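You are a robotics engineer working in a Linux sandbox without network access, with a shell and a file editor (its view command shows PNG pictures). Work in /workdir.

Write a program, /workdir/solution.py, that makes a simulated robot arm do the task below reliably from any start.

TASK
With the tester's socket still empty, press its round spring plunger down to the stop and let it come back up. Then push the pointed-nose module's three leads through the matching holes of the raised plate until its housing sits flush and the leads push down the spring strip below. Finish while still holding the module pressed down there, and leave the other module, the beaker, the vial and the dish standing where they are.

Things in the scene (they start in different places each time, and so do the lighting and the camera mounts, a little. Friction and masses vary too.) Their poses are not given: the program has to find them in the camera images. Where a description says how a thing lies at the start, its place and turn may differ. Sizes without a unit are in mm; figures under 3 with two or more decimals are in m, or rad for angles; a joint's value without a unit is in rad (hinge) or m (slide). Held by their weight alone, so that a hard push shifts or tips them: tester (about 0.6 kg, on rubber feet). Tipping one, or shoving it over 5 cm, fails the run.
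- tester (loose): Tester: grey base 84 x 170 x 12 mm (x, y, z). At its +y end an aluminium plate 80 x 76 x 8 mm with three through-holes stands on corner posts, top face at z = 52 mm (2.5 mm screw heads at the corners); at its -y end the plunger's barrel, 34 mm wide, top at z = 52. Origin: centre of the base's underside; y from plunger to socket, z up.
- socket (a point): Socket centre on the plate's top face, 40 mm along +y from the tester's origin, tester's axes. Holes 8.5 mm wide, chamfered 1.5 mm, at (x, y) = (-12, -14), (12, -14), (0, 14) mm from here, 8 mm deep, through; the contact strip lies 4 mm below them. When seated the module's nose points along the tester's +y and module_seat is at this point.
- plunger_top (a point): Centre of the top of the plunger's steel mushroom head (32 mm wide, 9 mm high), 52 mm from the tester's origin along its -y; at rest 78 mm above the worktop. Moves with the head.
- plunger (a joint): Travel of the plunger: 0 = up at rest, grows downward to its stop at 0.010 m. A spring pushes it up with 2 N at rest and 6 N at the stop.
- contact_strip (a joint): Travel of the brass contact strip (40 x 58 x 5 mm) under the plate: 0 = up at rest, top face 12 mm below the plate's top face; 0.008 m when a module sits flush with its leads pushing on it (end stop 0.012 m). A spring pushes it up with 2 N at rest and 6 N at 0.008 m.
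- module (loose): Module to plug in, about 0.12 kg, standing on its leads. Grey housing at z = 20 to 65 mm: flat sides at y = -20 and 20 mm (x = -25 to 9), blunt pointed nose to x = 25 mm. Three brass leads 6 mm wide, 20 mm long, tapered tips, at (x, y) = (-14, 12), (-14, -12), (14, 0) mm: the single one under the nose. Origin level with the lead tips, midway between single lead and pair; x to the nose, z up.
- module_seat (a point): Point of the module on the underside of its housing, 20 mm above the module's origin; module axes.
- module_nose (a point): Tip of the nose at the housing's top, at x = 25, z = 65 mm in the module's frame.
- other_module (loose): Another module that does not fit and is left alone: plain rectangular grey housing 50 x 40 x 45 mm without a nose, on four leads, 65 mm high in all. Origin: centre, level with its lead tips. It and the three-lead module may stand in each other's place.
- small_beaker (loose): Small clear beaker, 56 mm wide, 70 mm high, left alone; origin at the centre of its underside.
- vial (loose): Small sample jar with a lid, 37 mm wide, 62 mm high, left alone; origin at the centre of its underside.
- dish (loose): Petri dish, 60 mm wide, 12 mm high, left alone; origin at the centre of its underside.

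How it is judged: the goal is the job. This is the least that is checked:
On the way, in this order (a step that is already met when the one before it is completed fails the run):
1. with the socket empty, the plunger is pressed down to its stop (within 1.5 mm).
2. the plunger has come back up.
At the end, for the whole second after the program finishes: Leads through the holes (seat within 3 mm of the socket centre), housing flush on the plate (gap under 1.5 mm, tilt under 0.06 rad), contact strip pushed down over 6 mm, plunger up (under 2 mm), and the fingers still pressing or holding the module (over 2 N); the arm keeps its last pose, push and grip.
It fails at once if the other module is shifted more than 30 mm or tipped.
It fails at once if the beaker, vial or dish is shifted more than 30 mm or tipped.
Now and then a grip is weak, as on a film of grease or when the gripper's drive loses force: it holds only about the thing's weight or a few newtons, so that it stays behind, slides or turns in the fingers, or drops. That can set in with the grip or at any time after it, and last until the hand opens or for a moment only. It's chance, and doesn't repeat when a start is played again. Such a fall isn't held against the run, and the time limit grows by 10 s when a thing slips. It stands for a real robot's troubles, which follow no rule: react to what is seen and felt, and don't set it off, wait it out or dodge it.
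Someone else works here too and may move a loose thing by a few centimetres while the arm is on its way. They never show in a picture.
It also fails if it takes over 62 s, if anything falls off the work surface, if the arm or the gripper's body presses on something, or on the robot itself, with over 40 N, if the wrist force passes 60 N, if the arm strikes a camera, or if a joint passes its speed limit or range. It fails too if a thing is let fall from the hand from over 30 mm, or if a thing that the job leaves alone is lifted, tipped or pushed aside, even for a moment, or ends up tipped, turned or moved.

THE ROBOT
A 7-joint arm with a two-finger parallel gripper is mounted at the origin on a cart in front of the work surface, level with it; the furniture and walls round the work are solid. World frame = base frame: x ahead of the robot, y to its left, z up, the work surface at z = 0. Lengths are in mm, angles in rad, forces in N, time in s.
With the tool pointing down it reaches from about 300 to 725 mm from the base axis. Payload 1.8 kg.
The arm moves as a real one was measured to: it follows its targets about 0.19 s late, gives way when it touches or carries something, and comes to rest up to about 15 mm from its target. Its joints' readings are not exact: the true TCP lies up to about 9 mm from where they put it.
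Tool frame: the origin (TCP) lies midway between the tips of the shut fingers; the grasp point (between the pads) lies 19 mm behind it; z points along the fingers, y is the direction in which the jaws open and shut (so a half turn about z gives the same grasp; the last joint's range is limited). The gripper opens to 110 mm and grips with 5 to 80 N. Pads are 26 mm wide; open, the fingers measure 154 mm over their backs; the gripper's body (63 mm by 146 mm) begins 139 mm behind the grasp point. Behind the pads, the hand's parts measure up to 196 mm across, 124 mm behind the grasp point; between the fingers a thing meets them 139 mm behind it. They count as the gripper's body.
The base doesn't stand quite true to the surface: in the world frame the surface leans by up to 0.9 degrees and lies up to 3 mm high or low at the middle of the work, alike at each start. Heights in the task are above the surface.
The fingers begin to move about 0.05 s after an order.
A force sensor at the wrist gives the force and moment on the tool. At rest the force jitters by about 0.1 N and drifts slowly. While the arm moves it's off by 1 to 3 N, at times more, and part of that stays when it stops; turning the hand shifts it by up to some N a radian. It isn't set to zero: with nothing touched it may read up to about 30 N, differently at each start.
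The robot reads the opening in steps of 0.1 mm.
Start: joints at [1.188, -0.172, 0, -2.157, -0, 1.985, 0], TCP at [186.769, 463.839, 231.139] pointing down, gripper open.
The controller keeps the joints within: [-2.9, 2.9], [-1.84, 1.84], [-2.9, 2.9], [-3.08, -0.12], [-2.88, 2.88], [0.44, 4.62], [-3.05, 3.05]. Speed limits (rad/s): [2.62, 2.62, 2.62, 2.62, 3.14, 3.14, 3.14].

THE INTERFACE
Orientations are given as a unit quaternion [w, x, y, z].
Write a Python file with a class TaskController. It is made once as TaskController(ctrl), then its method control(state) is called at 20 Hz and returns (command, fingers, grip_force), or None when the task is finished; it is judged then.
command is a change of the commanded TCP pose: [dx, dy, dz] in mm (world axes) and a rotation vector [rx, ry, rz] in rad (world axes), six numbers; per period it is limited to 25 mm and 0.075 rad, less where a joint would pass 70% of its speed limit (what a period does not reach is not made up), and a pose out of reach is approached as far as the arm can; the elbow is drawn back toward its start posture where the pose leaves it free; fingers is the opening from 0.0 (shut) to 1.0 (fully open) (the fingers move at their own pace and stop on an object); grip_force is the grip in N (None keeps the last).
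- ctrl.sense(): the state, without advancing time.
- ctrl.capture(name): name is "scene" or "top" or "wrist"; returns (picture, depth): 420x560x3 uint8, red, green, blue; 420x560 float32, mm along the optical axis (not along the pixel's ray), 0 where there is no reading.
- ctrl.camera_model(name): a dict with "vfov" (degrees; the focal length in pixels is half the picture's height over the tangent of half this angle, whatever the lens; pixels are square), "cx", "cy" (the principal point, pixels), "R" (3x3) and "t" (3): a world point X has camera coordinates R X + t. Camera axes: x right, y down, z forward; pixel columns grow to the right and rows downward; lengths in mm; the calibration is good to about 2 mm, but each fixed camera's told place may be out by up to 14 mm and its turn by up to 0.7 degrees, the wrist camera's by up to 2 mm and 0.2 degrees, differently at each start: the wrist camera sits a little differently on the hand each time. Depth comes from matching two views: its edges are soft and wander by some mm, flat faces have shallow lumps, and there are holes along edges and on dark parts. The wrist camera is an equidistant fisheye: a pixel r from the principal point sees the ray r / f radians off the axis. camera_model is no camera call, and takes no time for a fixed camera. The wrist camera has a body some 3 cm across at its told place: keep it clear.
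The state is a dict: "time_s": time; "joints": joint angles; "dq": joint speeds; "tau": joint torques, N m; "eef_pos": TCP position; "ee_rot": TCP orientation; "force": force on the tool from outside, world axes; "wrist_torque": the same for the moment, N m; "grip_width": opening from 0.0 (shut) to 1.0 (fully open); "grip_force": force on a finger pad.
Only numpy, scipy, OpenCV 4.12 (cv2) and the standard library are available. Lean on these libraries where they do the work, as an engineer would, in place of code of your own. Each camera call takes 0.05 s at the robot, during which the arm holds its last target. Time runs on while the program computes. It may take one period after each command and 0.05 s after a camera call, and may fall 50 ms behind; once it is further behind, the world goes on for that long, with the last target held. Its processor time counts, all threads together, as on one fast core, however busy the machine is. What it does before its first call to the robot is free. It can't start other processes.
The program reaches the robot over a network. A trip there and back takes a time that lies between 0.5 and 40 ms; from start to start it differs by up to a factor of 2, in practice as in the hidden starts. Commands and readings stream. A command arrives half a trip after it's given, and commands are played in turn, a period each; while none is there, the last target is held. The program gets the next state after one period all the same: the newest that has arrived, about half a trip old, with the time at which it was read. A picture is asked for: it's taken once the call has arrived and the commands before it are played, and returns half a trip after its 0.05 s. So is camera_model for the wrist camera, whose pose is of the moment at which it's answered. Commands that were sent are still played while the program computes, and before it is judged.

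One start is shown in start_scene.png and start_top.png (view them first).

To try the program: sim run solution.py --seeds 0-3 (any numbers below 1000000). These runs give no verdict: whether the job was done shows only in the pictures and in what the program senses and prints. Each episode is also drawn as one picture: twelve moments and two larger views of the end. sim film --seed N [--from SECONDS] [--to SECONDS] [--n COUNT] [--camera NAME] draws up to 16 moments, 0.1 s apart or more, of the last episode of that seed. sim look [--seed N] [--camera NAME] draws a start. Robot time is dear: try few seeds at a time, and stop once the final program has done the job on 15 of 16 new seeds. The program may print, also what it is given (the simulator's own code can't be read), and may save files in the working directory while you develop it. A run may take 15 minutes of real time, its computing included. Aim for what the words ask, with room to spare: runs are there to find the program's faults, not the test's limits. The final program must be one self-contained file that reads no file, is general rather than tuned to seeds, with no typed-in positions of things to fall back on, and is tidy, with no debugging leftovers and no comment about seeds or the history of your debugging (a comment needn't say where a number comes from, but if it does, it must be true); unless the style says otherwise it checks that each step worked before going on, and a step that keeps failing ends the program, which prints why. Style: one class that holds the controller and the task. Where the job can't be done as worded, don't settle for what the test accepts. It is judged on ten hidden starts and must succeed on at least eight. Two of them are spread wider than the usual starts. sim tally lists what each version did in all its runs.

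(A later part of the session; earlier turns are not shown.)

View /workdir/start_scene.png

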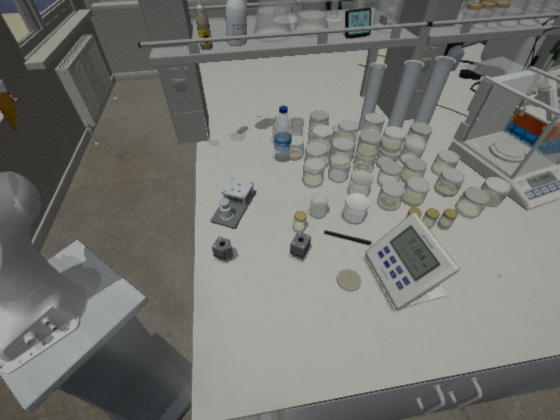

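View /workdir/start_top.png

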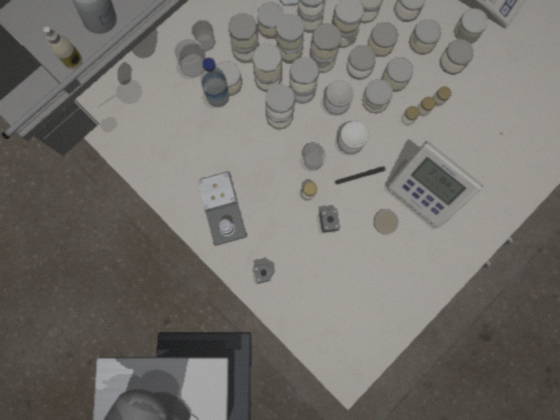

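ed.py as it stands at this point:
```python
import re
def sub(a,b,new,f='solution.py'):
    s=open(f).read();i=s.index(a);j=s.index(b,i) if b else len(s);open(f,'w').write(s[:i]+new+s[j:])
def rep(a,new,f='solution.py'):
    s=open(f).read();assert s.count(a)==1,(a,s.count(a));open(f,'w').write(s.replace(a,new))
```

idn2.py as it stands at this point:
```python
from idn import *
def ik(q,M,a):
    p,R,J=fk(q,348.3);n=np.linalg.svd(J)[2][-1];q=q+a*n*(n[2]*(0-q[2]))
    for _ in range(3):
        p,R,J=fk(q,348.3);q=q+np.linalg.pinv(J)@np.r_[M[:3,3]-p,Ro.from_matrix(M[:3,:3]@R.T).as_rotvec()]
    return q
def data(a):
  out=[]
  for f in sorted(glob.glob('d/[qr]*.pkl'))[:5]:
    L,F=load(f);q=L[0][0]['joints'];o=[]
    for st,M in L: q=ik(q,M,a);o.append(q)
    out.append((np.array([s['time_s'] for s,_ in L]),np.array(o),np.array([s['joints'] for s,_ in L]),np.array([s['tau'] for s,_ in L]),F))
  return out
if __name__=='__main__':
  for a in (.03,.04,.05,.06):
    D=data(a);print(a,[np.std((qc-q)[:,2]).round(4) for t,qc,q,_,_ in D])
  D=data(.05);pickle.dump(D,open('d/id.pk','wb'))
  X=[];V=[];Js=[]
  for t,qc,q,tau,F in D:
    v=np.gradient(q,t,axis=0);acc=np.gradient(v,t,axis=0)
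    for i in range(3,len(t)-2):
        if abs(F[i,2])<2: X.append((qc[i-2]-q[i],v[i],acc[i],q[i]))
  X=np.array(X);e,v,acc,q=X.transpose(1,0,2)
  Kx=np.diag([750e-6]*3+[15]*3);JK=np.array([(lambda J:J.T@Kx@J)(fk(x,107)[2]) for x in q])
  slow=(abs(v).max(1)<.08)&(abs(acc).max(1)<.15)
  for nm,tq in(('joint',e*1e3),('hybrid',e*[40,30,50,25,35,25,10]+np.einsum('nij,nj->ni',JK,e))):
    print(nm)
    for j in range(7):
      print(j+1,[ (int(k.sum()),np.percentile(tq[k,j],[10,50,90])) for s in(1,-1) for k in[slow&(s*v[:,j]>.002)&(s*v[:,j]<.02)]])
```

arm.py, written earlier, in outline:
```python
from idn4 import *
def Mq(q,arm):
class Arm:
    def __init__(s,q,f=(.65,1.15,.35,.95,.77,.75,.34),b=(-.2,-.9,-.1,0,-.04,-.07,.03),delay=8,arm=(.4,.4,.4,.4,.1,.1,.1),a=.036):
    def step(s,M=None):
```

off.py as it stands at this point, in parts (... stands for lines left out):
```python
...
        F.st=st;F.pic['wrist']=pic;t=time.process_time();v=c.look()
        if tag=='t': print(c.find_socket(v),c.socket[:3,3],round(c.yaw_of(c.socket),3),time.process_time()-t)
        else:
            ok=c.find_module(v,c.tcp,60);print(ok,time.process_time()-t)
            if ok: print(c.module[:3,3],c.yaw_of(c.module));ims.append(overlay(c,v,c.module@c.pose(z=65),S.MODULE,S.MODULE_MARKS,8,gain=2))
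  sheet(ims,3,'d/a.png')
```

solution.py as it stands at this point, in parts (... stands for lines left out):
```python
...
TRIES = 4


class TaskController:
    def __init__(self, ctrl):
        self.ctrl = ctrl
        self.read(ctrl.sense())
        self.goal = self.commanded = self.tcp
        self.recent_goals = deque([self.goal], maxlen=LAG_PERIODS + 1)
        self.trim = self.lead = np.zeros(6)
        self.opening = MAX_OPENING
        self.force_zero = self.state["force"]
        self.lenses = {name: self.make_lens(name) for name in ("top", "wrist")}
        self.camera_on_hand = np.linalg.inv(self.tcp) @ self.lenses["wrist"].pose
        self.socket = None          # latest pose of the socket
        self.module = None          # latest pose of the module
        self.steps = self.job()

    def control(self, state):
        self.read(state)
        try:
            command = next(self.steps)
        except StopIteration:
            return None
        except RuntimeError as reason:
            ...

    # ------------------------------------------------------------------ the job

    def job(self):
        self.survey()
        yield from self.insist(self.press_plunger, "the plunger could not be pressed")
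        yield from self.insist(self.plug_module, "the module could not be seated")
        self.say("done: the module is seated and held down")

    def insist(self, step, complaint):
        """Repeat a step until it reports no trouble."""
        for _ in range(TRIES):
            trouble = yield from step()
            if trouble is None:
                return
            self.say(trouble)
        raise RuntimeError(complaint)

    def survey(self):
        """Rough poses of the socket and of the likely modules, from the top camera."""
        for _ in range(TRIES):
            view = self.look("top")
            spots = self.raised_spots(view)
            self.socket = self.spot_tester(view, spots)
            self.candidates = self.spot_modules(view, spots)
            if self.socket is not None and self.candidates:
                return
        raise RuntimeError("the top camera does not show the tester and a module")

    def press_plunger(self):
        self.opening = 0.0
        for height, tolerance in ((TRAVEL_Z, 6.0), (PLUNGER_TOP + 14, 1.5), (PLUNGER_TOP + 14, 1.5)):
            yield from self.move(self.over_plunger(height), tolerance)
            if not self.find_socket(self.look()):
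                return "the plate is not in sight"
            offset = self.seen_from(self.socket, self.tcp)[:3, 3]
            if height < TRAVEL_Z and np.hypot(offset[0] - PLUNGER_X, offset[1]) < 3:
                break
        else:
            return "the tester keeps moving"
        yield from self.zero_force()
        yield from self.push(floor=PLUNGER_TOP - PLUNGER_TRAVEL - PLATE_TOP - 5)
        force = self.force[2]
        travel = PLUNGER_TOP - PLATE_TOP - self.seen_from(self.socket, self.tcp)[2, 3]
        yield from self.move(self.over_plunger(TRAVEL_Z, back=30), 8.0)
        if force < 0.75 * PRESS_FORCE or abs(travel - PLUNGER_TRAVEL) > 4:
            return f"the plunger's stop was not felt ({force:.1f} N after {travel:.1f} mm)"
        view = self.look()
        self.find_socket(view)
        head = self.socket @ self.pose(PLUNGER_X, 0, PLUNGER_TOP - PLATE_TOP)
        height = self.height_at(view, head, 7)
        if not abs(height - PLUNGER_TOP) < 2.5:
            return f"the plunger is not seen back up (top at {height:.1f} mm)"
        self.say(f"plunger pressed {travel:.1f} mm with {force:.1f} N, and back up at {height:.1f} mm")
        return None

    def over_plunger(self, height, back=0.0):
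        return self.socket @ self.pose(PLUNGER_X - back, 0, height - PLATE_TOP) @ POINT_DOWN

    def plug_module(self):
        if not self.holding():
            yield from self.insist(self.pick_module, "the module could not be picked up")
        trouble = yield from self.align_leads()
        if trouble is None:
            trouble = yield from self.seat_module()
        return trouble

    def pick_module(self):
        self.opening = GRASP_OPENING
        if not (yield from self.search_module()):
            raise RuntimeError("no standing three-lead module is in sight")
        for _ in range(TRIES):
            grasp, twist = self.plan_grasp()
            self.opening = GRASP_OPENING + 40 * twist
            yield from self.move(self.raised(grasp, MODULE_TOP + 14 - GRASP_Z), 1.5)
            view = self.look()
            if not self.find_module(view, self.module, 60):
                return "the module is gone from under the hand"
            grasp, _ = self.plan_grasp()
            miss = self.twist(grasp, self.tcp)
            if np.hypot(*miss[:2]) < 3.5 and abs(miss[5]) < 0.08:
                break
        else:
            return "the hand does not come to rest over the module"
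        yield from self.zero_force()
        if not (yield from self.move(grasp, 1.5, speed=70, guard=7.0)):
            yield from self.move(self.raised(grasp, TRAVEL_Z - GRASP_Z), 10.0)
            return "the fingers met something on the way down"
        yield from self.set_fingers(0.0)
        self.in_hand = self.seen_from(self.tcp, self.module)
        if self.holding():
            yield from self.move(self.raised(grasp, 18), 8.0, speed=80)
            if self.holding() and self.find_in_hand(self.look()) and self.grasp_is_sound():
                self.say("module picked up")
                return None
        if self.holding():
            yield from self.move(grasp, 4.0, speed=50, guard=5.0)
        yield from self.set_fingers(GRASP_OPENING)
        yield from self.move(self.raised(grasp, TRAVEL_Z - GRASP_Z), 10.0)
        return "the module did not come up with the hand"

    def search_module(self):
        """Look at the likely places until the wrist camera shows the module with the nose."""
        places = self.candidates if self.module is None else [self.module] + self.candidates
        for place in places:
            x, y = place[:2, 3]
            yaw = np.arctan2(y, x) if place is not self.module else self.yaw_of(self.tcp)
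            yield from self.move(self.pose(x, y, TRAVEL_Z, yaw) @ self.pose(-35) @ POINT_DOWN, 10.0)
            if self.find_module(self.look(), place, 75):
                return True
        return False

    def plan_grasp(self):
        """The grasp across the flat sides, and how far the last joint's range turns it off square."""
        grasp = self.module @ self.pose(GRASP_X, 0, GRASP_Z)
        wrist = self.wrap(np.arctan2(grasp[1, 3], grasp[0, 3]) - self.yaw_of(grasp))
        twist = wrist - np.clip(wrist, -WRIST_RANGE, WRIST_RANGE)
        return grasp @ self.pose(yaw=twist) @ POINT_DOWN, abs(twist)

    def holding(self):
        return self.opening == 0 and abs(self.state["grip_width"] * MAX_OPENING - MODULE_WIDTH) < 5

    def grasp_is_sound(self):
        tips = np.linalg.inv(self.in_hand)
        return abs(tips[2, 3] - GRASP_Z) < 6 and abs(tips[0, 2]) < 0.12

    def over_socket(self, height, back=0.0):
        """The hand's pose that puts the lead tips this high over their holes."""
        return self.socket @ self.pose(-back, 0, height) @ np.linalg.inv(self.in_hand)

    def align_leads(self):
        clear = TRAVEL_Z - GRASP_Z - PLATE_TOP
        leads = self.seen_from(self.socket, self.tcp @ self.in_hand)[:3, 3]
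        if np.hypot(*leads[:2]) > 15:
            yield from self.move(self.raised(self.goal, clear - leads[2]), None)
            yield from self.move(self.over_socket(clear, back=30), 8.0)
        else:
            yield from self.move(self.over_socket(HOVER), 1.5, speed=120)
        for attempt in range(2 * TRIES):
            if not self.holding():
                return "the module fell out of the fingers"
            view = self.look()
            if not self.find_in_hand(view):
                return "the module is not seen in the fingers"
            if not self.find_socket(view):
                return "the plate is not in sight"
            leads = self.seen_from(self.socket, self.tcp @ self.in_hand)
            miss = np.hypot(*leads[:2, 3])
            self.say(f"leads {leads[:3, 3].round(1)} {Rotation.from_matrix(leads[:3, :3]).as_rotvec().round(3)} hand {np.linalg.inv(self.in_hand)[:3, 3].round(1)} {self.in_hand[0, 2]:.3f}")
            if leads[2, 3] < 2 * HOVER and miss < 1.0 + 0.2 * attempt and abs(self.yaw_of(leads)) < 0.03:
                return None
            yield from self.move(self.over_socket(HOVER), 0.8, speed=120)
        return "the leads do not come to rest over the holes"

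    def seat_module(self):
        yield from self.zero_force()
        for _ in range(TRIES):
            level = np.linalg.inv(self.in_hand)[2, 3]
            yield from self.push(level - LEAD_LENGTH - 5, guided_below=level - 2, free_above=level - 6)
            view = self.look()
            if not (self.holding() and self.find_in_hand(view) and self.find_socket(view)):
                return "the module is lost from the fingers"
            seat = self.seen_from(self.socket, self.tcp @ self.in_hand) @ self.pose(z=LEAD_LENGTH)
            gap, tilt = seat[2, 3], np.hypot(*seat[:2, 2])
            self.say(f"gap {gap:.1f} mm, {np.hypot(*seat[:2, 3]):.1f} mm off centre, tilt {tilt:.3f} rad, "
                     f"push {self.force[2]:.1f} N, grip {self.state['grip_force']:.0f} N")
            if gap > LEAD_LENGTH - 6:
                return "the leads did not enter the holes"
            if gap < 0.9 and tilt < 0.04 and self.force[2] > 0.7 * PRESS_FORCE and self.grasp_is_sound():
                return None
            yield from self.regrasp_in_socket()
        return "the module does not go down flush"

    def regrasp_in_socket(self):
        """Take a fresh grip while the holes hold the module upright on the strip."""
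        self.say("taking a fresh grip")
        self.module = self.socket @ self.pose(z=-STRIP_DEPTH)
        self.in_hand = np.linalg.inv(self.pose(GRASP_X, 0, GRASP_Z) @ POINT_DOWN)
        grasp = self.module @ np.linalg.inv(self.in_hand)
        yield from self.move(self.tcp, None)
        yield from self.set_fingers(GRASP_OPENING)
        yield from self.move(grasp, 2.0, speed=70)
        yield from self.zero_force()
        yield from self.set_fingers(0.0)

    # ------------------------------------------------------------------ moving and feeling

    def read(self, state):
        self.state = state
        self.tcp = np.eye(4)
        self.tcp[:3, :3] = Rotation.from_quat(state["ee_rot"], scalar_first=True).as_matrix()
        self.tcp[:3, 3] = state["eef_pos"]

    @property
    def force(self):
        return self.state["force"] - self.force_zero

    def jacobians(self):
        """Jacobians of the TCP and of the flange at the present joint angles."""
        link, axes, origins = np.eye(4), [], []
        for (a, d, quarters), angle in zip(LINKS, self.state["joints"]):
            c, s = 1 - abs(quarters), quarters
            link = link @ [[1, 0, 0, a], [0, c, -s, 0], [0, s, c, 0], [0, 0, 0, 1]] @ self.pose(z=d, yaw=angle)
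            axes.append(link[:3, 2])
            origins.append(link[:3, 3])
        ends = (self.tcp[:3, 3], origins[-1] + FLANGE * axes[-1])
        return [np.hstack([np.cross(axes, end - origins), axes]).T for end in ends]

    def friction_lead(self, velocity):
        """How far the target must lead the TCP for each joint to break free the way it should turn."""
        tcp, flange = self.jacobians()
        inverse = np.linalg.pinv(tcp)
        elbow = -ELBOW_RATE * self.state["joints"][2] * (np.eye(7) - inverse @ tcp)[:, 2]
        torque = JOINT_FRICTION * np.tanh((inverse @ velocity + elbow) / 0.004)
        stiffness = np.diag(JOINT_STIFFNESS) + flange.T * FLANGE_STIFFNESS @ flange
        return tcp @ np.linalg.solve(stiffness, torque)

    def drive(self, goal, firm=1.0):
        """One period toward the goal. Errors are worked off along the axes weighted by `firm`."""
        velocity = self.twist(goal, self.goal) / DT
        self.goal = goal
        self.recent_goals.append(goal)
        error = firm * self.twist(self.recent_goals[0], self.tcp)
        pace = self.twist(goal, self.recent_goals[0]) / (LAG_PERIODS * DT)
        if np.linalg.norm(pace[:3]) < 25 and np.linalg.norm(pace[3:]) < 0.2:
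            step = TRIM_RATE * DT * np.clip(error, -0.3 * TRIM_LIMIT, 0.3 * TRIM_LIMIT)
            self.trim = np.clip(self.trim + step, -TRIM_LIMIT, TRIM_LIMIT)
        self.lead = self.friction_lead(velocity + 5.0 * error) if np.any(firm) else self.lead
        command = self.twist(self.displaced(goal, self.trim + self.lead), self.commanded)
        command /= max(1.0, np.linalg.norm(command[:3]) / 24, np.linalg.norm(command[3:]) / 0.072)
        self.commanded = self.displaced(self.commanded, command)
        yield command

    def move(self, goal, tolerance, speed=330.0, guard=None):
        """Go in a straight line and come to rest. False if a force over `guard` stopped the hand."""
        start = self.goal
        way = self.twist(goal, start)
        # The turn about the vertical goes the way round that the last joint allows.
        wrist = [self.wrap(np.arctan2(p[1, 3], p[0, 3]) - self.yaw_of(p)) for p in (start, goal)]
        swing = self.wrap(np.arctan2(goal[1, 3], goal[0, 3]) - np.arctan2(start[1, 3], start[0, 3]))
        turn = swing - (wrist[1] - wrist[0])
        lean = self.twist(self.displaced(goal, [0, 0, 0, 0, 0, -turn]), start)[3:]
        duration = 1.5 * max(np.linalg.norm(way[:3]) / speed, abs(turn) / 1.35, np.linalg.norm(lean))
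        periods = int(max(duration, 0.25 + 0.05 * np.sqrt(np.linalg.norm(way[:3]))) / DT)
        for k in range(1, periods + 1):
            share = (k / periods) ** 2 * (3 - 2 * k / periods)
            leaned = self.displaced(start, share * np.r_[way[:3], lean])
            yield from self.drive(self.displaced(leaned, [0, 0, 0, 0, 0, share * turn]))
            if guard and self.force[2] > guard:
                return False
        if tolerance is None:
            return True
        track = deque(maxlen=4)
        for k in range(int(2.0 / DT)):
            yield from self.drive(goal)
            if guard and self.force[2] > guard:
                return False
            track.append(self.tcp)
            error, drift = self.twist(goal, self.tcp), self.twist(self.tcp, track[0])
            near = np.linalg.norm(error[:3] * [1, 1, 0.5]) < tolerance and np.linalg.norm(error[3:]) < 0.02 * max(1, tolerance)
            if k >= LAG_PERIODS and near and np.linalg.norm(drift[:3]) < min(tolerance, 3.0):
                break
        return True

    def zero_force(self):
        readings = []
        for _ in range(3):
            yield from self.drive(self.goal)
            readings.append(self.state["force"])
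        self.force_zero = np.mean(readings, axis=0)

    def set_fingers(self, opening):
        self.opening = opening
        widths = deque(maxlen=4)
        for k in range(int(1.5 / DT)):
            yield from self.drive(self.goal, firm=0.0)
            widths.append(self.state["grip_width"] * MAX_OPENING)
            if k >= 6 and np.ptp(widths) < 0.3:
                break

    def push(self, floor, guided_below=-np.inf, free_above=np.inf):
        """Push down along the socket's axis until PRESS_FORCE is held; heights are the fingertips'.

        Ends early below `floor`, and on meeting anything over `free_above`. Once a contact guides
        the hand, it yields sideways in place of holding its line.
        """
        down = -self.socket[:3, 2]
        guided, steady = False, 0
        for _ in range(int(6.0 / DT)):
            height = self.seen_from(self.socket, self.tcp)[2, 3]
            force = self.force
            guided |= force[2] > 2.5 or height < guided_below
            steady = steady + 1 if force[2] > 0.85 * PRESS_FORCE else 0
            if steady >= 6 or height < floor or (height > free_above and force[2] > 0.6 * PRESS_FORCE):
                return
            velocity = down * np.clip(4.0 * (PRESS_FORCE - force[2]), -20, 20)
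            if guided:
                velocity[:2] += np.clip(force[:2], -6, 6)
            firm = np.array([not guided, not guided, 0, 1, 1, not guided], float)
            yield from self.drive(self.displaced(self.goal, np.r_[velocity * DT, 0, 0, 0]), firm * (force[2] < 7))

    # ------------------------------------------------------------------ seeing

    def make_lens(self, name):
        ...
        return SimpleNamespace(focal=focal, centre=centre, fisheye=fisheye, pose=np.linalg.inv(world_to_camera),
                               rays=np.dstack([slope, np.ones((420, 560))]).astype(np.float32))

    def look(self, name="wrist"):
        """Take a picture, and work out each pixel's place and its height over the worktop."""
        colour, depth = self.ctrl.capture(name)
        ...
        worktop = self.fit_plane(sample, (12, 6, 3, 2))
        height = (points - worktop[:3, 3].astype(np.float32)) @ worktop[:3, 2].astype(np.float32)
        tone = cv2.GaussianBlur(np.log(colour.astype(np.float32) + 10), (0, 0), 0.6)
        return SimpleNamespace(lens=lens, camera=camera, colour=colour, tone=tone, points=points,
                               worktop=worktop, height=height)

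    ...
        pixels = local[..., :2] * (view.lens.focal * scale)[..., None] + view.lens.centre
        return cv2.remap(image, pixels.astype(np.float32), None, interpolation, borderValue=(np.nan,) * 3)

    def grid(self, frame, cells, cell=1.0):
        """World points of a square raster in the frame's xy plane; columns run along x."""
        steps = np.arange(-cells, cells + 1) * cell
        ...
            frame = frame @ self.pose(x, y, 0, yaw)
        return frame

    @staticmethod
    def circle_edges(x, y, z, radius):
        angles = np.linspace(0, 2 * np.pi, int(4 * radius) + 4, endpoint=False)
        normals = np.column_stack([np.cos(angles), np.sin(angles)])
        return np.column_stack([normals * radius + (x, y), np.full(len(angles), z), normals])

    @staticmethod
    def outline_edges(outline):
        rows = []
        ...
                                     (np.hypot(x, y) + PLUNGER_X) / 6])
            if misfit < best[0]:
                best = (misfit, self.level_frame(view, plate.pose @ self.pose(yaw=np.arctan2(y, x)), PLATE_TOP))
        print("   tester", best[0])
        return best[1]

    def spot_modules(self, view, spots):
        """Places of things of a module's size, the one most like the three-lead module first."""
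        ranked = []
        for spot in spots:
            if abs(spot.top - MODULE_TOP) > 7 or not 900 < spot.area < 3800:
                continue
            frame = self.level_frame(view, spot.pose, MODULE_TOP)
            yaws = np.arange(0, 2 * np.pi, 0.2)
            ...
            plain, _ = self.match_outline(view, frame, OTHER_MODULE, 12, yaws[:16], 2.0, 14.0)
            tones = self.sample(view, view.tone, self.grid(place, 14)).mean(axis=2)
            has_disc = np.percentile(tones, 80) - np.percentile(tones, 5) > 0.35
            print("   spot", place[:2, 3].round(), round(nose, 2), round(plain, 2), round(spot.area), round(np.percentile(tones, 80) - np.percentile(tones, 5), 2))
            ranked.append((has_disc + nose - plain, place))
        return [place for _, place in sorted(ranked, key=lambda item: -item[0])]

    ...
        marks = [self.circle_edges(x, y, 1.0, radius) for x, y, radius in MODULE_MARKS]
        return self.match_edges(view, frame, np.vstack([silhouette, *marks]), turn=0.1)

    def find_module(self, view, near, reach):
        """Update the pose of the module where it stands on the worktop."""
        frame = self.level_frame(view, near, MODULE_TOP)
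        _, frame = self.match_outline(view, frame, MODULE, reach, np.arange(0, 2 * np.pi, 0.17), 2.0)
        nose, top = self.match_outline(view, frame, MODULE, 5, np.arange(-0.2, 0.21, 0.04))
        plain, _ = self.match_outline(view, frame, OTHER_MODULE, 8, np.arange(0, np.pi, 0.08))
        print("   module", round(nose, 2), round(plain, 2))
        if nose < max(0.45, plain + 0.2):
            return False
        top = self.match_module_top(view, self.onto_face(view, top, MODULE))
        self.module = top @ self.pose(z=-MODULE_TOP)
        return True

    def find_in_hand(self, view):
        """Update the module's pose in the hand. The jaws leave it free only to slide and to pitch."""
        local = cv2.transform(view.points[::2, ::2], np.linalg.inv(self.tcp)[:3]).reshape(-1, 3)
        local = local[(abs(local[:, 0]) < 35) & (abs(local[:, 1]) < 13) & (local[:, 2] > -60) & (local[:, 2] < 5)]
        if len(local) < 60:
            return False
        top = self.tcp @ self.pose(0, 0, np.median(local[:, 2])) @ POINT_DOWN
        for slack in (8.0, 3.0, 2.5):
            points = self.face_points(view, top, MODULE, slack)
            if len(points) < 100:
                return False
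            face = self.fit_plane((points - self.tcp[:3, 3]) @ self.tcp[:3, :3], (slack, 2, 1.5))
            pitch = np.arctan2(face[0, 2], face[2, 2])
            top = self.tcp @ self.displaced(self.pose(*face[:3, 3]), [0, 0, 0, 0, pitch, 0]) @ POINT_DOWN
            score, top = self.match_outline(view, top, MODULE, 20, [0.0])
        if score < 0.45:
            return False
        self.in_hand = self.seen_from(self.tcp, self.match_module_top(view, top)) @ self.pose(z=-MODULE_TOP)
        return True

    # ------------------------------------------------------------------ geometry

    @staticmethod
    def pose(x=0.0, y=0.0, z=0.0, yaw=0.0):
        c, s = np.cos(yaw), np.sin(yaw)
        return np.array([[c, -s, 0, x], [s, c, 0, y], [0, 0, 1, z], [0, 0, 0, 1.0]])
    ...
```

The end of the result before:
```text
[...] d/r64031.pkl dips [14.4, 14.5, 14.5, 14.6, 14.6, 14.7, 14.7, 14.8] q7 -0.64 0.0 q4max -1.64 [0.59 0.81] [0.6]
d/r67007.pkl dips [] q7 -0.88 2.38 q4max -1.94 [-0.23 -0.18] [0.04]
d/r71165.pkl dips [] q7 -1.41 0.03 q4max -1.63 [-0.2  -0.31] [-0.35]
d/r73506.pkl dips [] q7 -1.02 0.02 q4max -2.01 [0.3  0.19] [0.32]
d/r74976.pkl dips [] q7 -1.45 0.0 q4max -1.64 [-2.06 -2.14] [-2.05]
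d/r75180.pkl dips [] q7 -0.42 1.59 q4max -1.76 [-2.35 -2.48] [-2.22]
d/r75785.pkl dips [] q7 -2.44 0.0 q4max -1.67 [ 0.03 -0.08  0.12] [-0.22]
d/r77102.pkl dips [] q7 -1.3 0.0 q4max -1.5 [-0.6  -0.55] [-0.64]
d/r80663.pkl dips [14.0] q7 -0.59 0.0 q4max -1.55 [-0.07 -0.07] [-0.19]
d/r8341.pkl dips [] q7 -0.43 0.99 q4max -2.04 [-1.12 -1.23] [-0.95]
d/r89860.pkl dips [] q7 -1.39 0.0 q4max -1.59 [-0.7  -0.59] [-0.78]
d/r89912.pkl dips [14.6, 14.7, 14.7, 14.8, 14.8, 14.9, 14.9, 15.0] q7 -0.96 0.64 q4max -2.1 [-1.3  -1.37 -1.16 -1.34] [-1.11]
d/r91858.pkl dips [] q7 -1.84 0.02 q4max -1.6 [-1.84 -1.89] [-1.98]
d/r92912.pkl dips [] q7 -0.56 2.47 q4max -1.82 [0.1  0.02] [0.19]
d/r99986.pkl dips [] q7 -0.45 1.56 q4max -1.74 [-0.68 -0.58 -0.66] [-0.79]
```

```bash
cd /workdir; cat > e4.py <<'E'
from ed import *
sub("# The job\n","class TaskController",'''# The job
GRASP_X = -4.5                  # in the module's frame, in line with its centre of mass
GRASPS = ((54.0, 30.0), (48.0, 30.0), (48.0, 40.0), (47.0, 48.0))   # opening, fingertip height; best first
TRAVEL_Z = 130.0                # fingertip height at which held leads clear all the loose things
SEARCH_Z = 200.0                # fingertip height for finding a dropped module
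HOVER = 5.0                     # lead tips over the plate for the last alignment
PRESS_FORCE = 12.0              # twice what either spring needs
TRIES = 4


''')
sub("class TaskController","    def control(",'''class TaskController:
    def __init__(self, ctrl):
        self.ctrl = ctrl
        self.read(ctrl.sense())
        self.goal = self.commanded = self.tcp
        self.recent_goals = deque([self.goal], maxlen=LAG_PERIODS + 1)
        self.trim = self.lead = np.zeros(6)
        self.opening = MAX_OPENING
        self.force_zero = self.state["force"]
        self.lenses = {name: self.make_lens(name) for name in ("top", "wrist")}
        self.camera_on_hand = self.seen_from(self.tcp, self.lenses["wrist"].pose)
        self.overview = None        # the top camera's view of the start
        self.candidates = []        # places where the module may stand
        self.socket = None
        self.module = None          # where the module last stood, or left the hand
        self.in_hand = None         # the module's pose in the tool frame
        self.grasp_z = GRASPS[0][1]
        self.steps = self.job()

''')
sub("    def job(self)","    # ------------------------------------------------------------------ moving",'''    def job(self):
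        self.centre_camera()
        self.survey()
        yield from self.insist(self.press_plunger, "the plunger could not be pressed")
        yield from self.insist(self.plug_module, "the module could not be seated")
        self.say("done: the module is seated and held down")

    def insist(self, step, complaint):
        """Repeat a step until it reports no trouble."""
        for _ in range(TRIES):
            trouble = yield from step()
            if trouble is None:
                return
            self.say(trouble)
        raise RuntimeError(complaint)

    def survey(self):
        """Rough poses of the socket and of the likely modules, from the top camera."""
        for _ in range(TRIES):
            self.overview = self.look("top")
            spots = self.raised_spots(self.overview)
            self.socket = self.spot_tester(self.overview, spots)
            if self.socket is not None:
                self.candidates = self.spot_modules(self.overview, spots)
                if self.candidates:
                    return
        raise RuntimeError("the top camera does not show the tester and a module")

    # ------------------------------------------------------------------ the plunger

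    def over_plunger(self, height, back=0.0):
        return self.socket @ self.pose(PLUNGER_X - back, 0, height - PLATE_TOP) @ POINT_DOWN

    def press_plunger(self):
        self.opening = 0.0
        yield from self.move(self.over_plunger(TRAVEL_Z), 6.0)
        for _ in range(TRIES):
            if not self.find_socket(self.look()):
                return "the plate is not in sight"
            miss = self.twist(self.over_plunger(PLUNGER_TOP + 14), self.tcp)
            if np.linalg.norm(miss[:3]) < 4:
                break
            yield from self.move(self.over_plunger(PLUNGER_TOP + 14), 1.5)
        else:
            return "the hand does not come to rest over the plunger"
        yield from self.zero_force()
        stop = PLUNGER_TOP - PLUNGER_TRAVEL - PLATE_TOP
        stroke = yield from self.push(self.socket, PRESS_FORCE, floor=stop - 6)
        force = self.force[2]
        yield from self.move(self.over_plunger(TRAVEL_Z, back=30), 8.0)
        if force < 0.75 * PRESS_FORCE or stroke < PLUNGER_TRAVEL - 1.5:
            return f"the plunger's stop was not felt ({force:.1f} N after {stroke:.1f} mm)"
        view = self.look()
        self.find_socket(view)
        top = self.height_at(view, self.socket @ self.pose(PLUNGER_X, 0, PLUNGER_TOP - PLATE_TOP), 7)
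        if not abs(top - PLUNGER_TOP) < 2.0:
            return f"the plunger is not seen back up (top at {top:.1f} mm)"
        self.say(f"plunger pressed {stroke:.1f} mm with {force:.1f} N, and back up at {top:.1f} mm")
        return None

    # ------------------------------------------------------------------ picking the module

    def plug_module(self):
        if not self.holding():
            yield from self.insist(self.pick_module, "the module could not be picked up")
        trouble = yield from self.align_leads()
        if trouble is None:
            trouble = yield from self.seat_module()
        return trouble

    def pick_module(self):
        self.opening = GRASPS[0][0]
        view = yield from (self.search_candidates() if self.module is None else self.search_again())
        if view is None:
            return "the three-lead module is not seen standing"
        opening, self.grasp_z = self.choose_grasp(view)
        grasp, skew = self.plan_grasp()
        for _ in range(TRIES):
            self.opening = opening + MODULE_WIDTH * skew
            yield from self.move(self.raised(grasp, MODULE_TOP + 14 - self.grasp_z), 1.5)
            if not self.find_module(self.look(), self.module, 60):
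                return "the module is gone from under the hand"
            grasp, skew = self.plan_grasp()
            miss = self.twist(grasp, self.tcp)
            if np.hypot(*miss[:2]) < 3.5 and abs(miss[5]) < 0.08:
                break
        else:
            return "the hand does not come to rest over the module"
        yield from self.zero_force()
        if (yield from self.move(grasp, 1.5, speed=70, guard=7.0)):
            yield from self.set_fingers(0.0)
            self.in_hand = self.seen_from(self.tcp, self.module)
            if self.holding():
                yield from self.move(self.raised(grasp, 18), 8.0, speed=80)
            if self.holding() and self.find_in_hand(self.look()) and self.grasp_is_sound():
                self.say("module picked up")
                return None
            if self.holding():
                yield from self.push(grasp @ POINT_DOWN, 4.0, floor=0.0)
            yield from self.let_go(opening)
        yield from self.rise_to(TRAVEL_Z + self.module[2, 3])
        return "the module did not come up in a sound grip"

    def search_candidates(self):
        """Visit the likely places until a view shows the module with the nose."""
        for place in self.candidates:
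            x, y = place[:2, 3]
            yield from self.move(self.pose(x, y, TRAVEL_Z, np.arctan2(y, x)) @ self.pose(-35) @ POINT_DOWN, 10.0)
            view = self.look()
            if self.find_module(view, place, 75):
                return view
        return None

    def search_again(self):
        """Look round where the module was last. If it has fallen over, stand it up."""
        last = self.pose(*self.module[:2, 3], 0, self.yaw_of(self.goal))
        for height, back, reach in ((self.goal[2, 3], None, 40), (SEARCH_Z, 70, 130), (SEARCH_Z, 170, 130)):
            place = last if back is None else last @ self.pose(70 - back)
            if back is not None:
                yield from self.rise_to(TRAVEL_Z)
                yield from self.move(last @ self.pose(-back, 0, height) @ POINT_DOWN, 8.0)
            else:
                yield from self.move(self.goal, 8.0)
            view = self.look()
            if self.find_module(view, place, reach):
                return view
            fallen = self.find_fallen(view, place, 170) if back is not None else None
            if fallen is not None:
                yield from self.stand_up(fallen)
                yield from self.move(self.goal, 8.0)
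                view = self.look()
                return view if self.find_module(view, self.module, 40) else None
        return None

    def choose_grasp(self, view):
        """The opening and the depth at which the wedge-shaped fingers clear the neighbours."""
        local = cv2.transform(view.points, np.linalg.inv(self.module)[:3])[~self.hand_pixels(view)]
        x, side, z = local[:, 0] - GRASP_X, abs(local[:, 1]), local[:, 2]
        beside = (abs(x) < 17) & (side > MODULE_WIDTH / 2 + 7) & (side < 80)
        margins = []
        for opening, tips in GRASPS:
            near = beside & (z > tips - 3)
            room = np.sort(side[near] - opening / 2 - np.minimum(6 + 0.45 * (z[near] - tips), 40))
            margins.append(min(room[5], 4.0) if len(room) > 5 else 4.0)
        return GRASPS[int(np.argmax(margins))]

    def plan_grasp(self):
        """The grasp across the flat sides, and how far the last joint's range turns it off square."""
        grasp = self.module @ self.pose(GRASP_X, 0, self.grasp_z)
        wrist, present = self.wrist_angle(grasp), self.wrist_angle(self.goal)
        if abs(wrist - present) > 2 * WRIST_RANGE - 0.1:
            wrist += 2 * np.pi * np.sign(present)
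        skew = wrist - np.clip(wrist, -WRIST_RANGE, WRIST_RANGE)
        return grasp @ self.pose(yaw=skew) @ POINT_DOWN, abs(skew)

    def holding(self):
        return self.opening == 0 and self.state["grip_width"] * MAX_OPENING > MODULE_WIDTH - 12

    def grasp_is_sound(self):
        slid = np.linalg.inv(self.in_hand)[2, 3] - self.grasp_z
        return abs(slid) < 6 and abs(self.in_hand[2, 0]) < 0.12 and self.state["grip_force"] > GRIP_FORCE / 2

    # ------------------------------------------------------------------ plugging it in

    def over_socket(self, height, back=0.0):
        """The hand's pose that puts the lead tips this high over their holes."""
        return self.socket @ self.pose(-back, 0, height) @ np.linalg.inv(self.in_hand)

    def leads_in_socket(self):
        return self.seen_from(self.socket, self.tcp @ self.in_hand)

    def align_leads(self):
        if np.hypot(*self.leads_in_socket()[:2, 3]) > 15:
            clear = TRAVEL_Z - GRASPS[0][1] - PLATE_TOP
            yield from self.rise_to(self.over_socket(clear)[2, 3])
            if self.holding():
                yield from self.move(self.over_socket(clear, back=30), 8.0)
        else:
            yield from self.move(self.over_socket(HOVER), 1.5, speed=120)
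        for attempt in range(2 * TRIES):
            if not self.holding():
                self.module = self.tcp @ self.in_hand
                return "the module fell out of the fingers"
            view = self.look()
            if not self.find_socket(view):
                return "the plate is not in sight"
            if not self.find_in_hand(view) or abs(self.in_hand[2, 0]) > 0.25:
                yield from self.put_aside()
                return "the module has turned in the fingers"
            leads = self.leads_in_socket()
            miss, height = np.hypot(*leads[:2, 3]), leads[2, 3]
            aligned = miss < 1.0 + 0.2 * attempt and abs(self.yaw_of(leads)) < 0.04 and height < 2 * HOVER
            if aligned or (height < -4 and miss < 4):
                return None
            if height < HOVER / 2 and miss > 4:
                yield from self.move(self.raised(self.goal, 2 * HOVER - height), None)
            yield from self.move(self.over_socket(HOVER), 0.8, speed=120)
        return "the leads do not come to rest over the holes"

    def seat_module(self):
        yield from self.zero_force()
        for _ in range(TRIES):
            level = np.linalg.inv(self.in_hand)[2, 3]   # of the fingertips as the leads reach the plate
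            yield from self.push(self.socket, PRESS_FORCE, floor=max(level - LEAD_LENGTH - 5, 3),
                                 guided_below=level - 2, free_above=level - 6)
            view = self.look()
            if not (self.holding() and self.find_in_hand(view) and self.find_socket(view)):
                self.module = self.socket
                yield from self.let_go(GRASPS[0][0])
                yield from self.rise_to(TRAVEL_Z + PLATE_TOP)
                return "the module is lost from the fingers at the plate"
            seat = self.leads_in_socket() @ self.pose(z=LEAD_LENGTH)
            gap, tilt = seat[2, 3], np.hypot(*seat[:2, 2])
            self.say(f"gap {gap:.1f} mm, {np.hypot(*seat[:2, 3]):.1f} mm off centre, tilt {tilt:.3f} rad, "
                     f"push {self.force[2]:.1f} N, grip {self.state['grip_force']:.0f} N")
            if gap > LEAD_LENGTH - 6:
                return "the leads did not enter the holes"
            if gap < 0.9 and tilt < 0.04 and self.force[2] > 0.7 * PRESS_FORCE and self.grasp_is_sound():
                return None
            yield from self.regrasp_in_socket()
        return "the module does not go down flush"

    def regrasp_in_socket(self):
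        """Take a fresh grip while the holes keep the module upright on the strip."""
        self.say("taking a fresh grip")
        opening, self.grasp_z = GRASPS[0]
        self.in_hand = np.linalg.inv(self.pose(GRASP_X, 0, self.grasp_z) @ POINT_DOWN)
        yield from self.let_go(opening)
        yield from self.move(self.over_socket(-STRIP_DEPTH), 2.0, speed=70)
        yield from self.zero_force()
        yield from self.set_fingers(0.0)

    # ------------------------------------------------------------------ after a slip

    def put_aside(self):
        """Set the module down on free worktop, to be picked up afresh."""
        spot = self.free_spot()
        hand = spot @ self.pose(GRASP_X, 0, self.grasp_z) @ POINT_DOWN
        yield from self.rise_to(TRAVEL_Z)
        if (yield from self.move(self.raised(hand, TRAVEL_Z - self.grasp_z), 8.0)):
            yield from self.set_down(hand, 35)
        self.module = self.tcp @ self.in_hand
        yield from self.let_go(GRASPS[0][0] + 20)
        yield from self.rise_to(TRAVEL_Z)

    def stand_up(self, fallen):
        """Carry a lying module to free worktop, grip it aslant and turn it onto its leads."""
        self.say("the module has fallen over: standing it up")
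        opening, tips = fallen.width + 20, max(fallen.height - 30, 10)
        flip = self.pose(yaw=np.pi * (abs(self.wrist_angle(fallen.pose)) > np.pi / 2))
        upright_hand = self.pose(z=tips) @ flip @ POINT_DOWN
        slanted_hand = self.pose(-4, 0, tips + 7) @ self.pitched(np.pi / 4) @ flip @ POINT_DOWN
        # The hand leans across the arm's plane, where the wrist has room both ways.
        across = -np.pi / 2 * np.sign(self.wrist_angle(fallen.pose @ flip))
        lying = self.free_spot() @ self.pose(yaw=across) @ flip
        middle = (MODULE_TOP + LEAD_LENGTH) / 2
        standing = lying @ self.pose(z=middle) @ self.pitched(-np.pi / 2) @ self.pose(z=-fallen.height / 2)
        self.module, self.opening = fallen.pose, opening

        grasp = fallen.pose @ upright_hand
        yield from self.move(self.raised(grasp, 70), 2.0)
        yield from self.zero_force()
        if (yield from self.move(grasp, 2.0, speed=80, guard=7.0)):
            yield from self.set_fingers(0.0)
        yield from self.rise_to(max(grasp[2, 3] + 20, TRAVEL_Z - 20))
        carried = self.holding() and (yield from self.move(self.raised(lying @ upright_hand, TRAVEL_Z - 30), None))
        if carried:
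            yield from self.set_down(lying @ upright_hand, 8)
            yield from self.let_go(opening)
            yield from self.move(self.raised(lying @ slanted_hand, 10), None)
            yield from self.move(lying @ slanted_hand, 2.0)
            yield from self.set_fingers(0.0)
            yield from self.rise_to(self.goal[2, 3] + 50)
            if self.holding() and (yield from self.move(self.raised(standing @ slanted_hand, 35), None)):
                yield from self.set_down(standing @ slanted_hand, 8)
        self.module = self.pose(*self.tcp[:2, 3])
        yield from self.let_go(opening)
        yield from self.move(self.goal @ self.pose(z=-55), None)
        yield from self.move(self.pose(*self.module[:2, 3], TRAVEL_Z, self.yaw_of(self.goal)) @ POINT_DOWN, None)

    def set_down(self, hand, above):
        """Lower what is held until the worktop takes it, which should be at about this hand pose."""
        yield from self.move(self.raised(hand, above), 2.5, speed=150)
        yield from self.zero_force()
        yield from self.push(self.pose(*hand[:3, 3]), 4.0, floor=-7.0)

    def free_spot(self):
        """A frame on clear worktop in easy reach, its x pointing away from the robot."""
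        view, cell = self.overview, 5.0
        places = self.grid(view.worktop, 120, cell)
        heights = cv2.medianBlur(np.nan_to_num(self.sample(view, view.height, places), nan=99), 3)
        room = ndimage.distance_transform_edt(abs(heights) < 8) * cell
        reach = np.linalg.norm(places[..., :2], axis=2)
        merit = np.minimum(room, 120) - 0.05 * np.linalg.norm(places - self.tcp[:3, 3], axis=2)
        merit[(reach < 400) | (reach > 560)] = -np.inf
        x, y, _ = places[np.unravel_index(merit.argmax(), merit.shape)]
        return self.level_frame(self.look(), self.pose(x, y, 0, np.arctan2(y, x)), 0.0)

''')
sub("    def move(","    def zero_force",'''    def move(self, goal, tolerance, speed=330.0, guard=np.inf):
        """Go in a straight line and, given a tolerance, come to rest.

        False if the hand was stopped, by a force over `guard` or by losing what it held.
        """
        start, carrying = self.goal, self.holding()
        shift = goal[:3, 3] - start[:3, 3]
        # The turn about the vertical goes the way round that the last joint allows.
        swing = self.wrap(np.arctan2(goal[1, 3], goal[0, 3]) - np.arctan2(start[1, 3], start[0, 3]))
        turn = swing - self.wrist_angle(goal) + self.wrist_angle(start)
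        lean = self.twist(self.displaced(goal, [0, 0, 0, 0, 0, -turn]), start)[3:]
        distance = np.linalg.norm(shift)
        duration = 1.5 * max(distance / speed, abs(turn) / 1.35, np.linalg.norm(lean) / 0.9)
        periods = int(max(duration, 0.1 + 0.065 * np.sqrt(distance)) / DT)
        track = deque(maxlen=4)
        for k in range(1, periods + 1 + (int(2.0 / DT) if tolerance else 0)):
            progress = min(k / periods, 1)
            share = progress ** 2 * (3 - 2 * progress)
            leaned = self.displaced(start, share * np.r_[shift, lean])
            yield from self.drive(self.displaced(leaned, [0, 0, 0, 0, 0, share * turn]))
            if self.force[2] > guard or (carrying and not self.holding()):
                self.goal = self.tcp
                return False
            track.append(self.tcp[:3, 3])
            if k > periods + LAG_PERIODS - 1 and np.linalg.norm(track[-1] - track[0]) < min(tolerance, 3.0):
                error = self.twist(goal, self.tcp)
                off, askew = np.linalg.norm(error[:3] * [1, 1, 0.5]), np.linalg.norm(error[3:])
                if off < tolerance and askew < 0.02 * max(1, tolerance):
                    break
                if k == periods + 3 * LAG_PERIODS and (off > 15 or askew > 0.06):
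                    self.commanded = self.tcp   # the robot has cut commands short at one of its limits
        return True

    def rise_to(self, height):
        if self.goal[2, 3] < height:
            yield from self.move(self.raised(self.goal, height - self.goal[2, 3]), None)

''')
sub("    def push(","    # ------------------------------------------------------------------ seeing",'''    def let_go(self, opening):
        """Stop pushing, then open the fingers."""
        yield from self.move(self.tcp, None)
        for _ in range(LAG_PERIODS):
            yield from self.drive(self.goal)
        yield from self.set_fingers(opening)

    def push(self, frame, wanted, floor, guided_below=-np.inf, free_above=np.inf):
        """Push down the frame's z until the wanted force is held; returns the stroke since first touch.

        Ends early with the fingertips below `floor`, and on meeting something over `free_above`.
        Once a contact guides the hand, it yields sideways in place of holding its line.
        """
        guided, steady = False, 0
        untouched = height = self.seen_from(frame, self.tcp)[2, 3]
        for _ in range(int(6.0 / DT)):
            height, force = self.seen_from(frame, self.tcp)[2, 3], self.force
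            if force[2] < 1.0:
                untouched = height
            guided |= force[2] > 2.5 or height < guided_below
            steady = steady + 1 if force[2] > 0.85 * wanted else 0
            if steady >= wanted / 2 or height < floor or (height > free_above and force[2] > 0.6 * wanted):
                break
            velocity = -frame[:3, 2] * np.clip(48 * (1 - force[2] / wanted), -20, 20)
            if guided:
                velocity[:2] += np.clip(force[:2], -6, 6)
            firm = np.array([not guided, not guided, 0, 1, 1, not guided], float) * (force[2] < 7)
            yield from self.drive(self.displaced(self.goal, np.r_[velocity * DT, 0, 0, 0]), firm)
        return untouched - height

''')
rep("    def look(self",'''    def centre_camera(self):
        """Correct the wrist camera's sideways place by where it sees the open jaws."""
        _, depth = self.ctrl.capture("wrist")
        x, y, z = cv2.transform(self.lenses["wrist"].rays * depth[..., None], self.camera_on_hand[:3]).T
        half = self.state["grip_width"] * MAX_OPENING / 2
        jaws = [y[(abs(x) < 8) & (z > -70) & (z < -25) & (abs(y - side * half) < 6)] for side in (1, -1)]
        if min(map(len, jaws)) > 50:
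            self.camera_on_hand[1, 3] -= np.mean([np.median(jaw) for jaw in jaws])

    def look(self''')
rep("        return SimpleNamespace(lens=lens","        return SimpleNamespace(lens=lens")
rep("    def grid(self",'''    def hand_pixels(self, view):
        """The hand's part of a wrist view, with its soft edges."""
        hand = view.points[..., 2] > self.tcp[2, 3] - 12
        return cv2.dilate(hand.astype(np.uint8), np.ones((15, 15))) > 0

    def grid(self''')
rep('        print("   tester", best[0])\n','')
sub('            print("   spot"',"            ranked.append","")
rep('        print("   module", round(nose, 2), round(plain, 2))\n','')
rep('''            if abs(spot.top - MODULE_TOP) > 7 or not 900 < spot.area < 3800:
''','''            from_plunger = np.hypot(*(self.seen_from(self.socket, spot.pose)[:2, 3] - (PLUNGER_X, 0)))
            if abs(spot.top - MODULE_TOP) > 8 or not 900 < spot.area < 5500 or from_plunger < 30:
''')
sub("    def find_module(","    def find_in_hand",'''    def find_module(self, view, near, reach):
        """Update the pose of the module where it stands: on the worktop, in the socket or on the plate."""
        for level in (0.0, PLATE_TOP - STRIP_DEPTH, PLATE_TOP):
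            frame = self.level_frame(view, near, level + MODULE_TOP)
            _, frame = self.match_outline(view, frame, MODULE, reach, np.arange(0, 2 * np.pi, 0.17), 2.0, 6.0)
            frame = self.onto_face(view, frame, MODULE)
            nose, top = self.match_outline(view, frame, MODULE, 5, np.arange(-0.2, 0.21, 0.04))
            plain, _ = self.match_outline(view, frame, OTHER_MODULE, 8, np.arange(0, np.pi, 0.08))
            if nose > max(0.55, plain + 0.2):
                top = self.match_module_top(view, self.onto_face(view, top, MODULE))
                self.module = top @ self.pose(z=-MODULE_TOP)
                return True
        return False

    def find_fallen(self, view, near, reach):
        """A module lying on the worktop or the plate. Its frame has x from the leads to the top."""
        red, green, blue = view.colour.astype(np.float32).transpose(2, 0, 1)
        brass = (red - blue > 0.13 * (red + green + blue + 10)) & ~self.hand_pixels(view)
        around = np.linalg.norm(view.points[..., :2] - near[:2, 3], axis=2) < reach + 40
        for level in (0.0, PLATE_TOP):
            solid = (view.height > level + 15) & around & ~brass & ~self.hand_pixels(view)
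            labels, count = ndimage.label(ndimage.binary_opening(ndimage.binary_closing(solid), iterations=3))
            for label in range(1, count + 1):
                blob = (labels == label) & solid
                height = np.percentile(view.height[blob], 95) - level
                centre, sides, angle = cv2.minAreaRect(view.points[blob][:, :2].copy())
                if not (34 < height < 56 and min(sides) > 35 and max(sides) < 64):
                    continue
                beside = view.points[brass & (view.height < level + height)]
                for quarter in range(4):
                    frame = self.level_frame(view, self.pose(*centre, 0, np.radians(angle + 90 * quarter)), level)
                    x, y, _ = ((beside - frame[:3, 3]) @ frame[:3, :3]).T
                    if np.sum((x < -26) & (x > -46) & (abs(y) < 24)) > 25:
                        return SimpleNamespace(pose=frame, width=sides[1 - quarter % 2], height=height)
        return None

''')
rep("            top = self.tcp @ self.displaced(self.pose(*face[:3, 3]), [0, 0, 0, 0, pitch, 0]) @ POINT_DOWN","            top = self.tcp @ self.pose(*face[:3, 3]) @ self.pitched(pitch) @ POINT_DOWN")
rep("    @staticmethod\n    def seen_from",'''    @staticmethod
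    def pitched(angle):
        c, s = np.cos(angle), np.sin(angle)
        return np.array([[c, 0, s, 0], [0, 1, 0, 0], [-s, 0, c, 0], [0, 0, 0, 1.0]])

    @staticmethod
    def seen_from''')
rep("    @staticmethod\n    def twist",'''    def wrist_angle(self, hand):
        """About where the last joint stands for this pose of the hand."""
        return self.wrap(np.arctan2(hand[1, 3], hand[0, 3]) - self.yaw_of(hand))

    @staticmethod
    def twist''')
E
python3 e4.py; python3 -m pyflakes solution.py 2>&1 | head -3; sed -i 's/ok=c.find_module(v,c.tcp,60);print(ok,time.process_time()-t)/ok=c.find_module(v,c.tcp,60);print(ok,time.process_time()-t,ok and c.choose_grasp(v),c.free_spot()[:3,3],c.find_fallen(v,c.tcp,170))/' off.py; python3 off.py
cat > ikchk.py <<'E'
from idn2 import *
from arm import Arm
for r in (400,480,560):
  for sg in (1,-1):
    az=-.9;base=T.pose(r*np.cos(az),r*np.sin(az),30,az+sg*np.pi/2);q=np.array([az,.3,0,-2.2,0,2.5,-sg*1.57])
    for p in (0,.78,-.78):
        for k in np.linspace(0,1,60): q=ik(q,base@T.pitched(p*k+(1-k)*(.78 if p<0 else 0))@S.POINT_DOWN,.036)
        print(r,sg,p,q)
E
python3 ikchk.py
```

```text
[ 603.57 -108.17   53.3 ] 0.4678945499828864 [array([ 465.83, -532.78]), array([ 418.38, -237.28]), array([ 709.52, -491.5 ])] 0.13492258000000001
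[ 678.84 -142.7    62.72] 0.03100877349346165 [array([ 407.11, -295.82]), array([ 422.2 , -194.64]), array([ 597.89, -358.57]), array([ 716.25, -454.25])] 0.14389535999999992
[ 653.01 -201.76   56.32] -0.003944302846343531 [array([ 456.18, -465.65]), array([ 462.02, -201.  ]), array([ 569.38, -394.21]), array([ 689.02, -460.2 ])] 0.14729906999999987
[ 644.1  -167.54   53.61] 0.715222507319484 [array([ 502.65, -346.9 ]), array([ 413.07, -212.5 ]), array([ 577.88, -417.36]), array([ 675.  , -438.23])] 0.14914490000000002
[ 674.57 -185.81   43.93] 0.1735226971635836 [array([ 445.75, -375.4 ]), array([ 508.45, -321.61]), array([ 575.44, -350.84]), array([ 706.21, -483.5 ])] 0.14861184000000005
[696.55 -69.4   43.93] 0.018503296951035895 [array([ 426.  , -390.86]), array([ 382.07, -245.42]), array([ 551.29, -418.9 ]), array([ 692.89, -476.38])] 0.14809254999999988
True [ 645.42 -208.1    62.32] -0.024 0.06713062999999986
True [ 645.77 -205.81   61.7 ] -0.006 0.2144554099999998
True [ 646.61 -207.21   61.97] -0.009 0.18989409000000013
True [ 646.62 -206.61   61.8 ] -0.009 0.20565232999999994
False 0.5291197000000003 False [ 396.74 -330.77    9.3 ] None
False 0.21038812000000018 False [ 396.73 -330.79    8.56] None
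True 0.08118937000000015 (54.0, 30.0) [ 321.81 -455.78    6.86] None
[ 452.74 -478.52    6.51] 1.6365916647662688
True 0.0824269799999997 (54.0, 30.0) [ 361.81 -370.8     5.52] None
[ 453.61 -477.59    5.91] 1.6271677024682576
True 0.07979937000000037 (54.0, 30.0) [ 336.83 -405.77    6.36] None
[ 453.01 -478.01    6.3 ] 1.6432978417891482
True 0.08404723999999941 (48.0, 40.0) [ 321.81 -455.75    6.47] None
[ 452.88 -478.5     6.17] 1.6389725355085443
True [711.93 -77.96  60.39] 0.029 0.07317448000000049
True [711.71 -75.42  60.25] 0.036 0.1887153899999996
True [711.77 -76.97  60.12] 0.041 0.18833395000000053
True [711.74 -76.37  60.08] 0.041 0.17586265999999995
True 0.31812771999999967 (48.0, 40.0) [ 293.71 -456.36    3.62] None
[ 438.65 -406.04    2.77] 0.5446527416297099
True 0.0814123199999992 (48.0, 40.0) [ 278.7  -391.38    2.76] None
[ 439.82 -404.63    2.79] 0.5396854820379561
False 0.20735387000000038 False [ 278.69 -356.36    4.68] None
False 0.20817039000000026 False [ 278.69 -356.37    4.13] None
False 0.21006745000000038 False [ 278.69 -356.36    4.55] None
False 0.20942463 False [ 278.69 -356.36    4.43] None
400 1 0 [-0.9   -0.145  0.    -2.719  0.     2.574 -1.571]
400 1 0.78 [-0.592  0.207  0.182 -2.422 -0.804  2.022 -0.486]
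400 1 -0.78 [-1.045  0.218 -0.346 -2.418  0.833  1.998 -2.675]
400 -1 0 [-0.9   -0.145 -0.    -2.719 -0.     2.574  1.571]
400 -1 0.78 [-1.208  0.207 -0.182 -2.422  0.804  2.022  0.486]
400 -1 -0.78 [-0.755  0.218  0.346 -2.418 -0.833  1.998  2.675]
480 1 0 [-0.9    0.062  0.    -2.46  -0.     2.523 -1.571]
480 1 0.78 [-0.513  0.358  0.037 -2.187 -0.8    2.003 -0.595]
480 1 -0.78 [-1.262  0.359 -0.063 -2.186  0.807  1.998 -2.552]
480 -1 0 [-0.9    0.062 -0.    -2.46   0.     2.523  1.571]
480 -1 0.78 [-1.287  0.358 -0.037 -2.187  0.8    2.003  0.595]
480 -1 -0.78 [-0.538  0.359  0.063 -2.186 -0.807  1.998  2.552]
560 1 0 [-0.9    0.258  0.    -2.179 -0.     2.437 -1.571]
560 1 0.78 [-0.464  0.525 -0.069 -1.92  -0.755  1.978 -0.722]
560 1 -0.78 [-1.391  0.527  0.13  -1.923  0.727  1.994 -2.403]
560 -1 0 [-0.9    0.258 -0.    -2.179  0.     2.437  1.571]
560 -1 0.78 [-1.336  0.525  0.069 -1.92   0.755  1.978  0.722]
560 -1 -0.78 [-0.409  0.527 -0.13  -1.923 -0.727  1.994  2.403]
```

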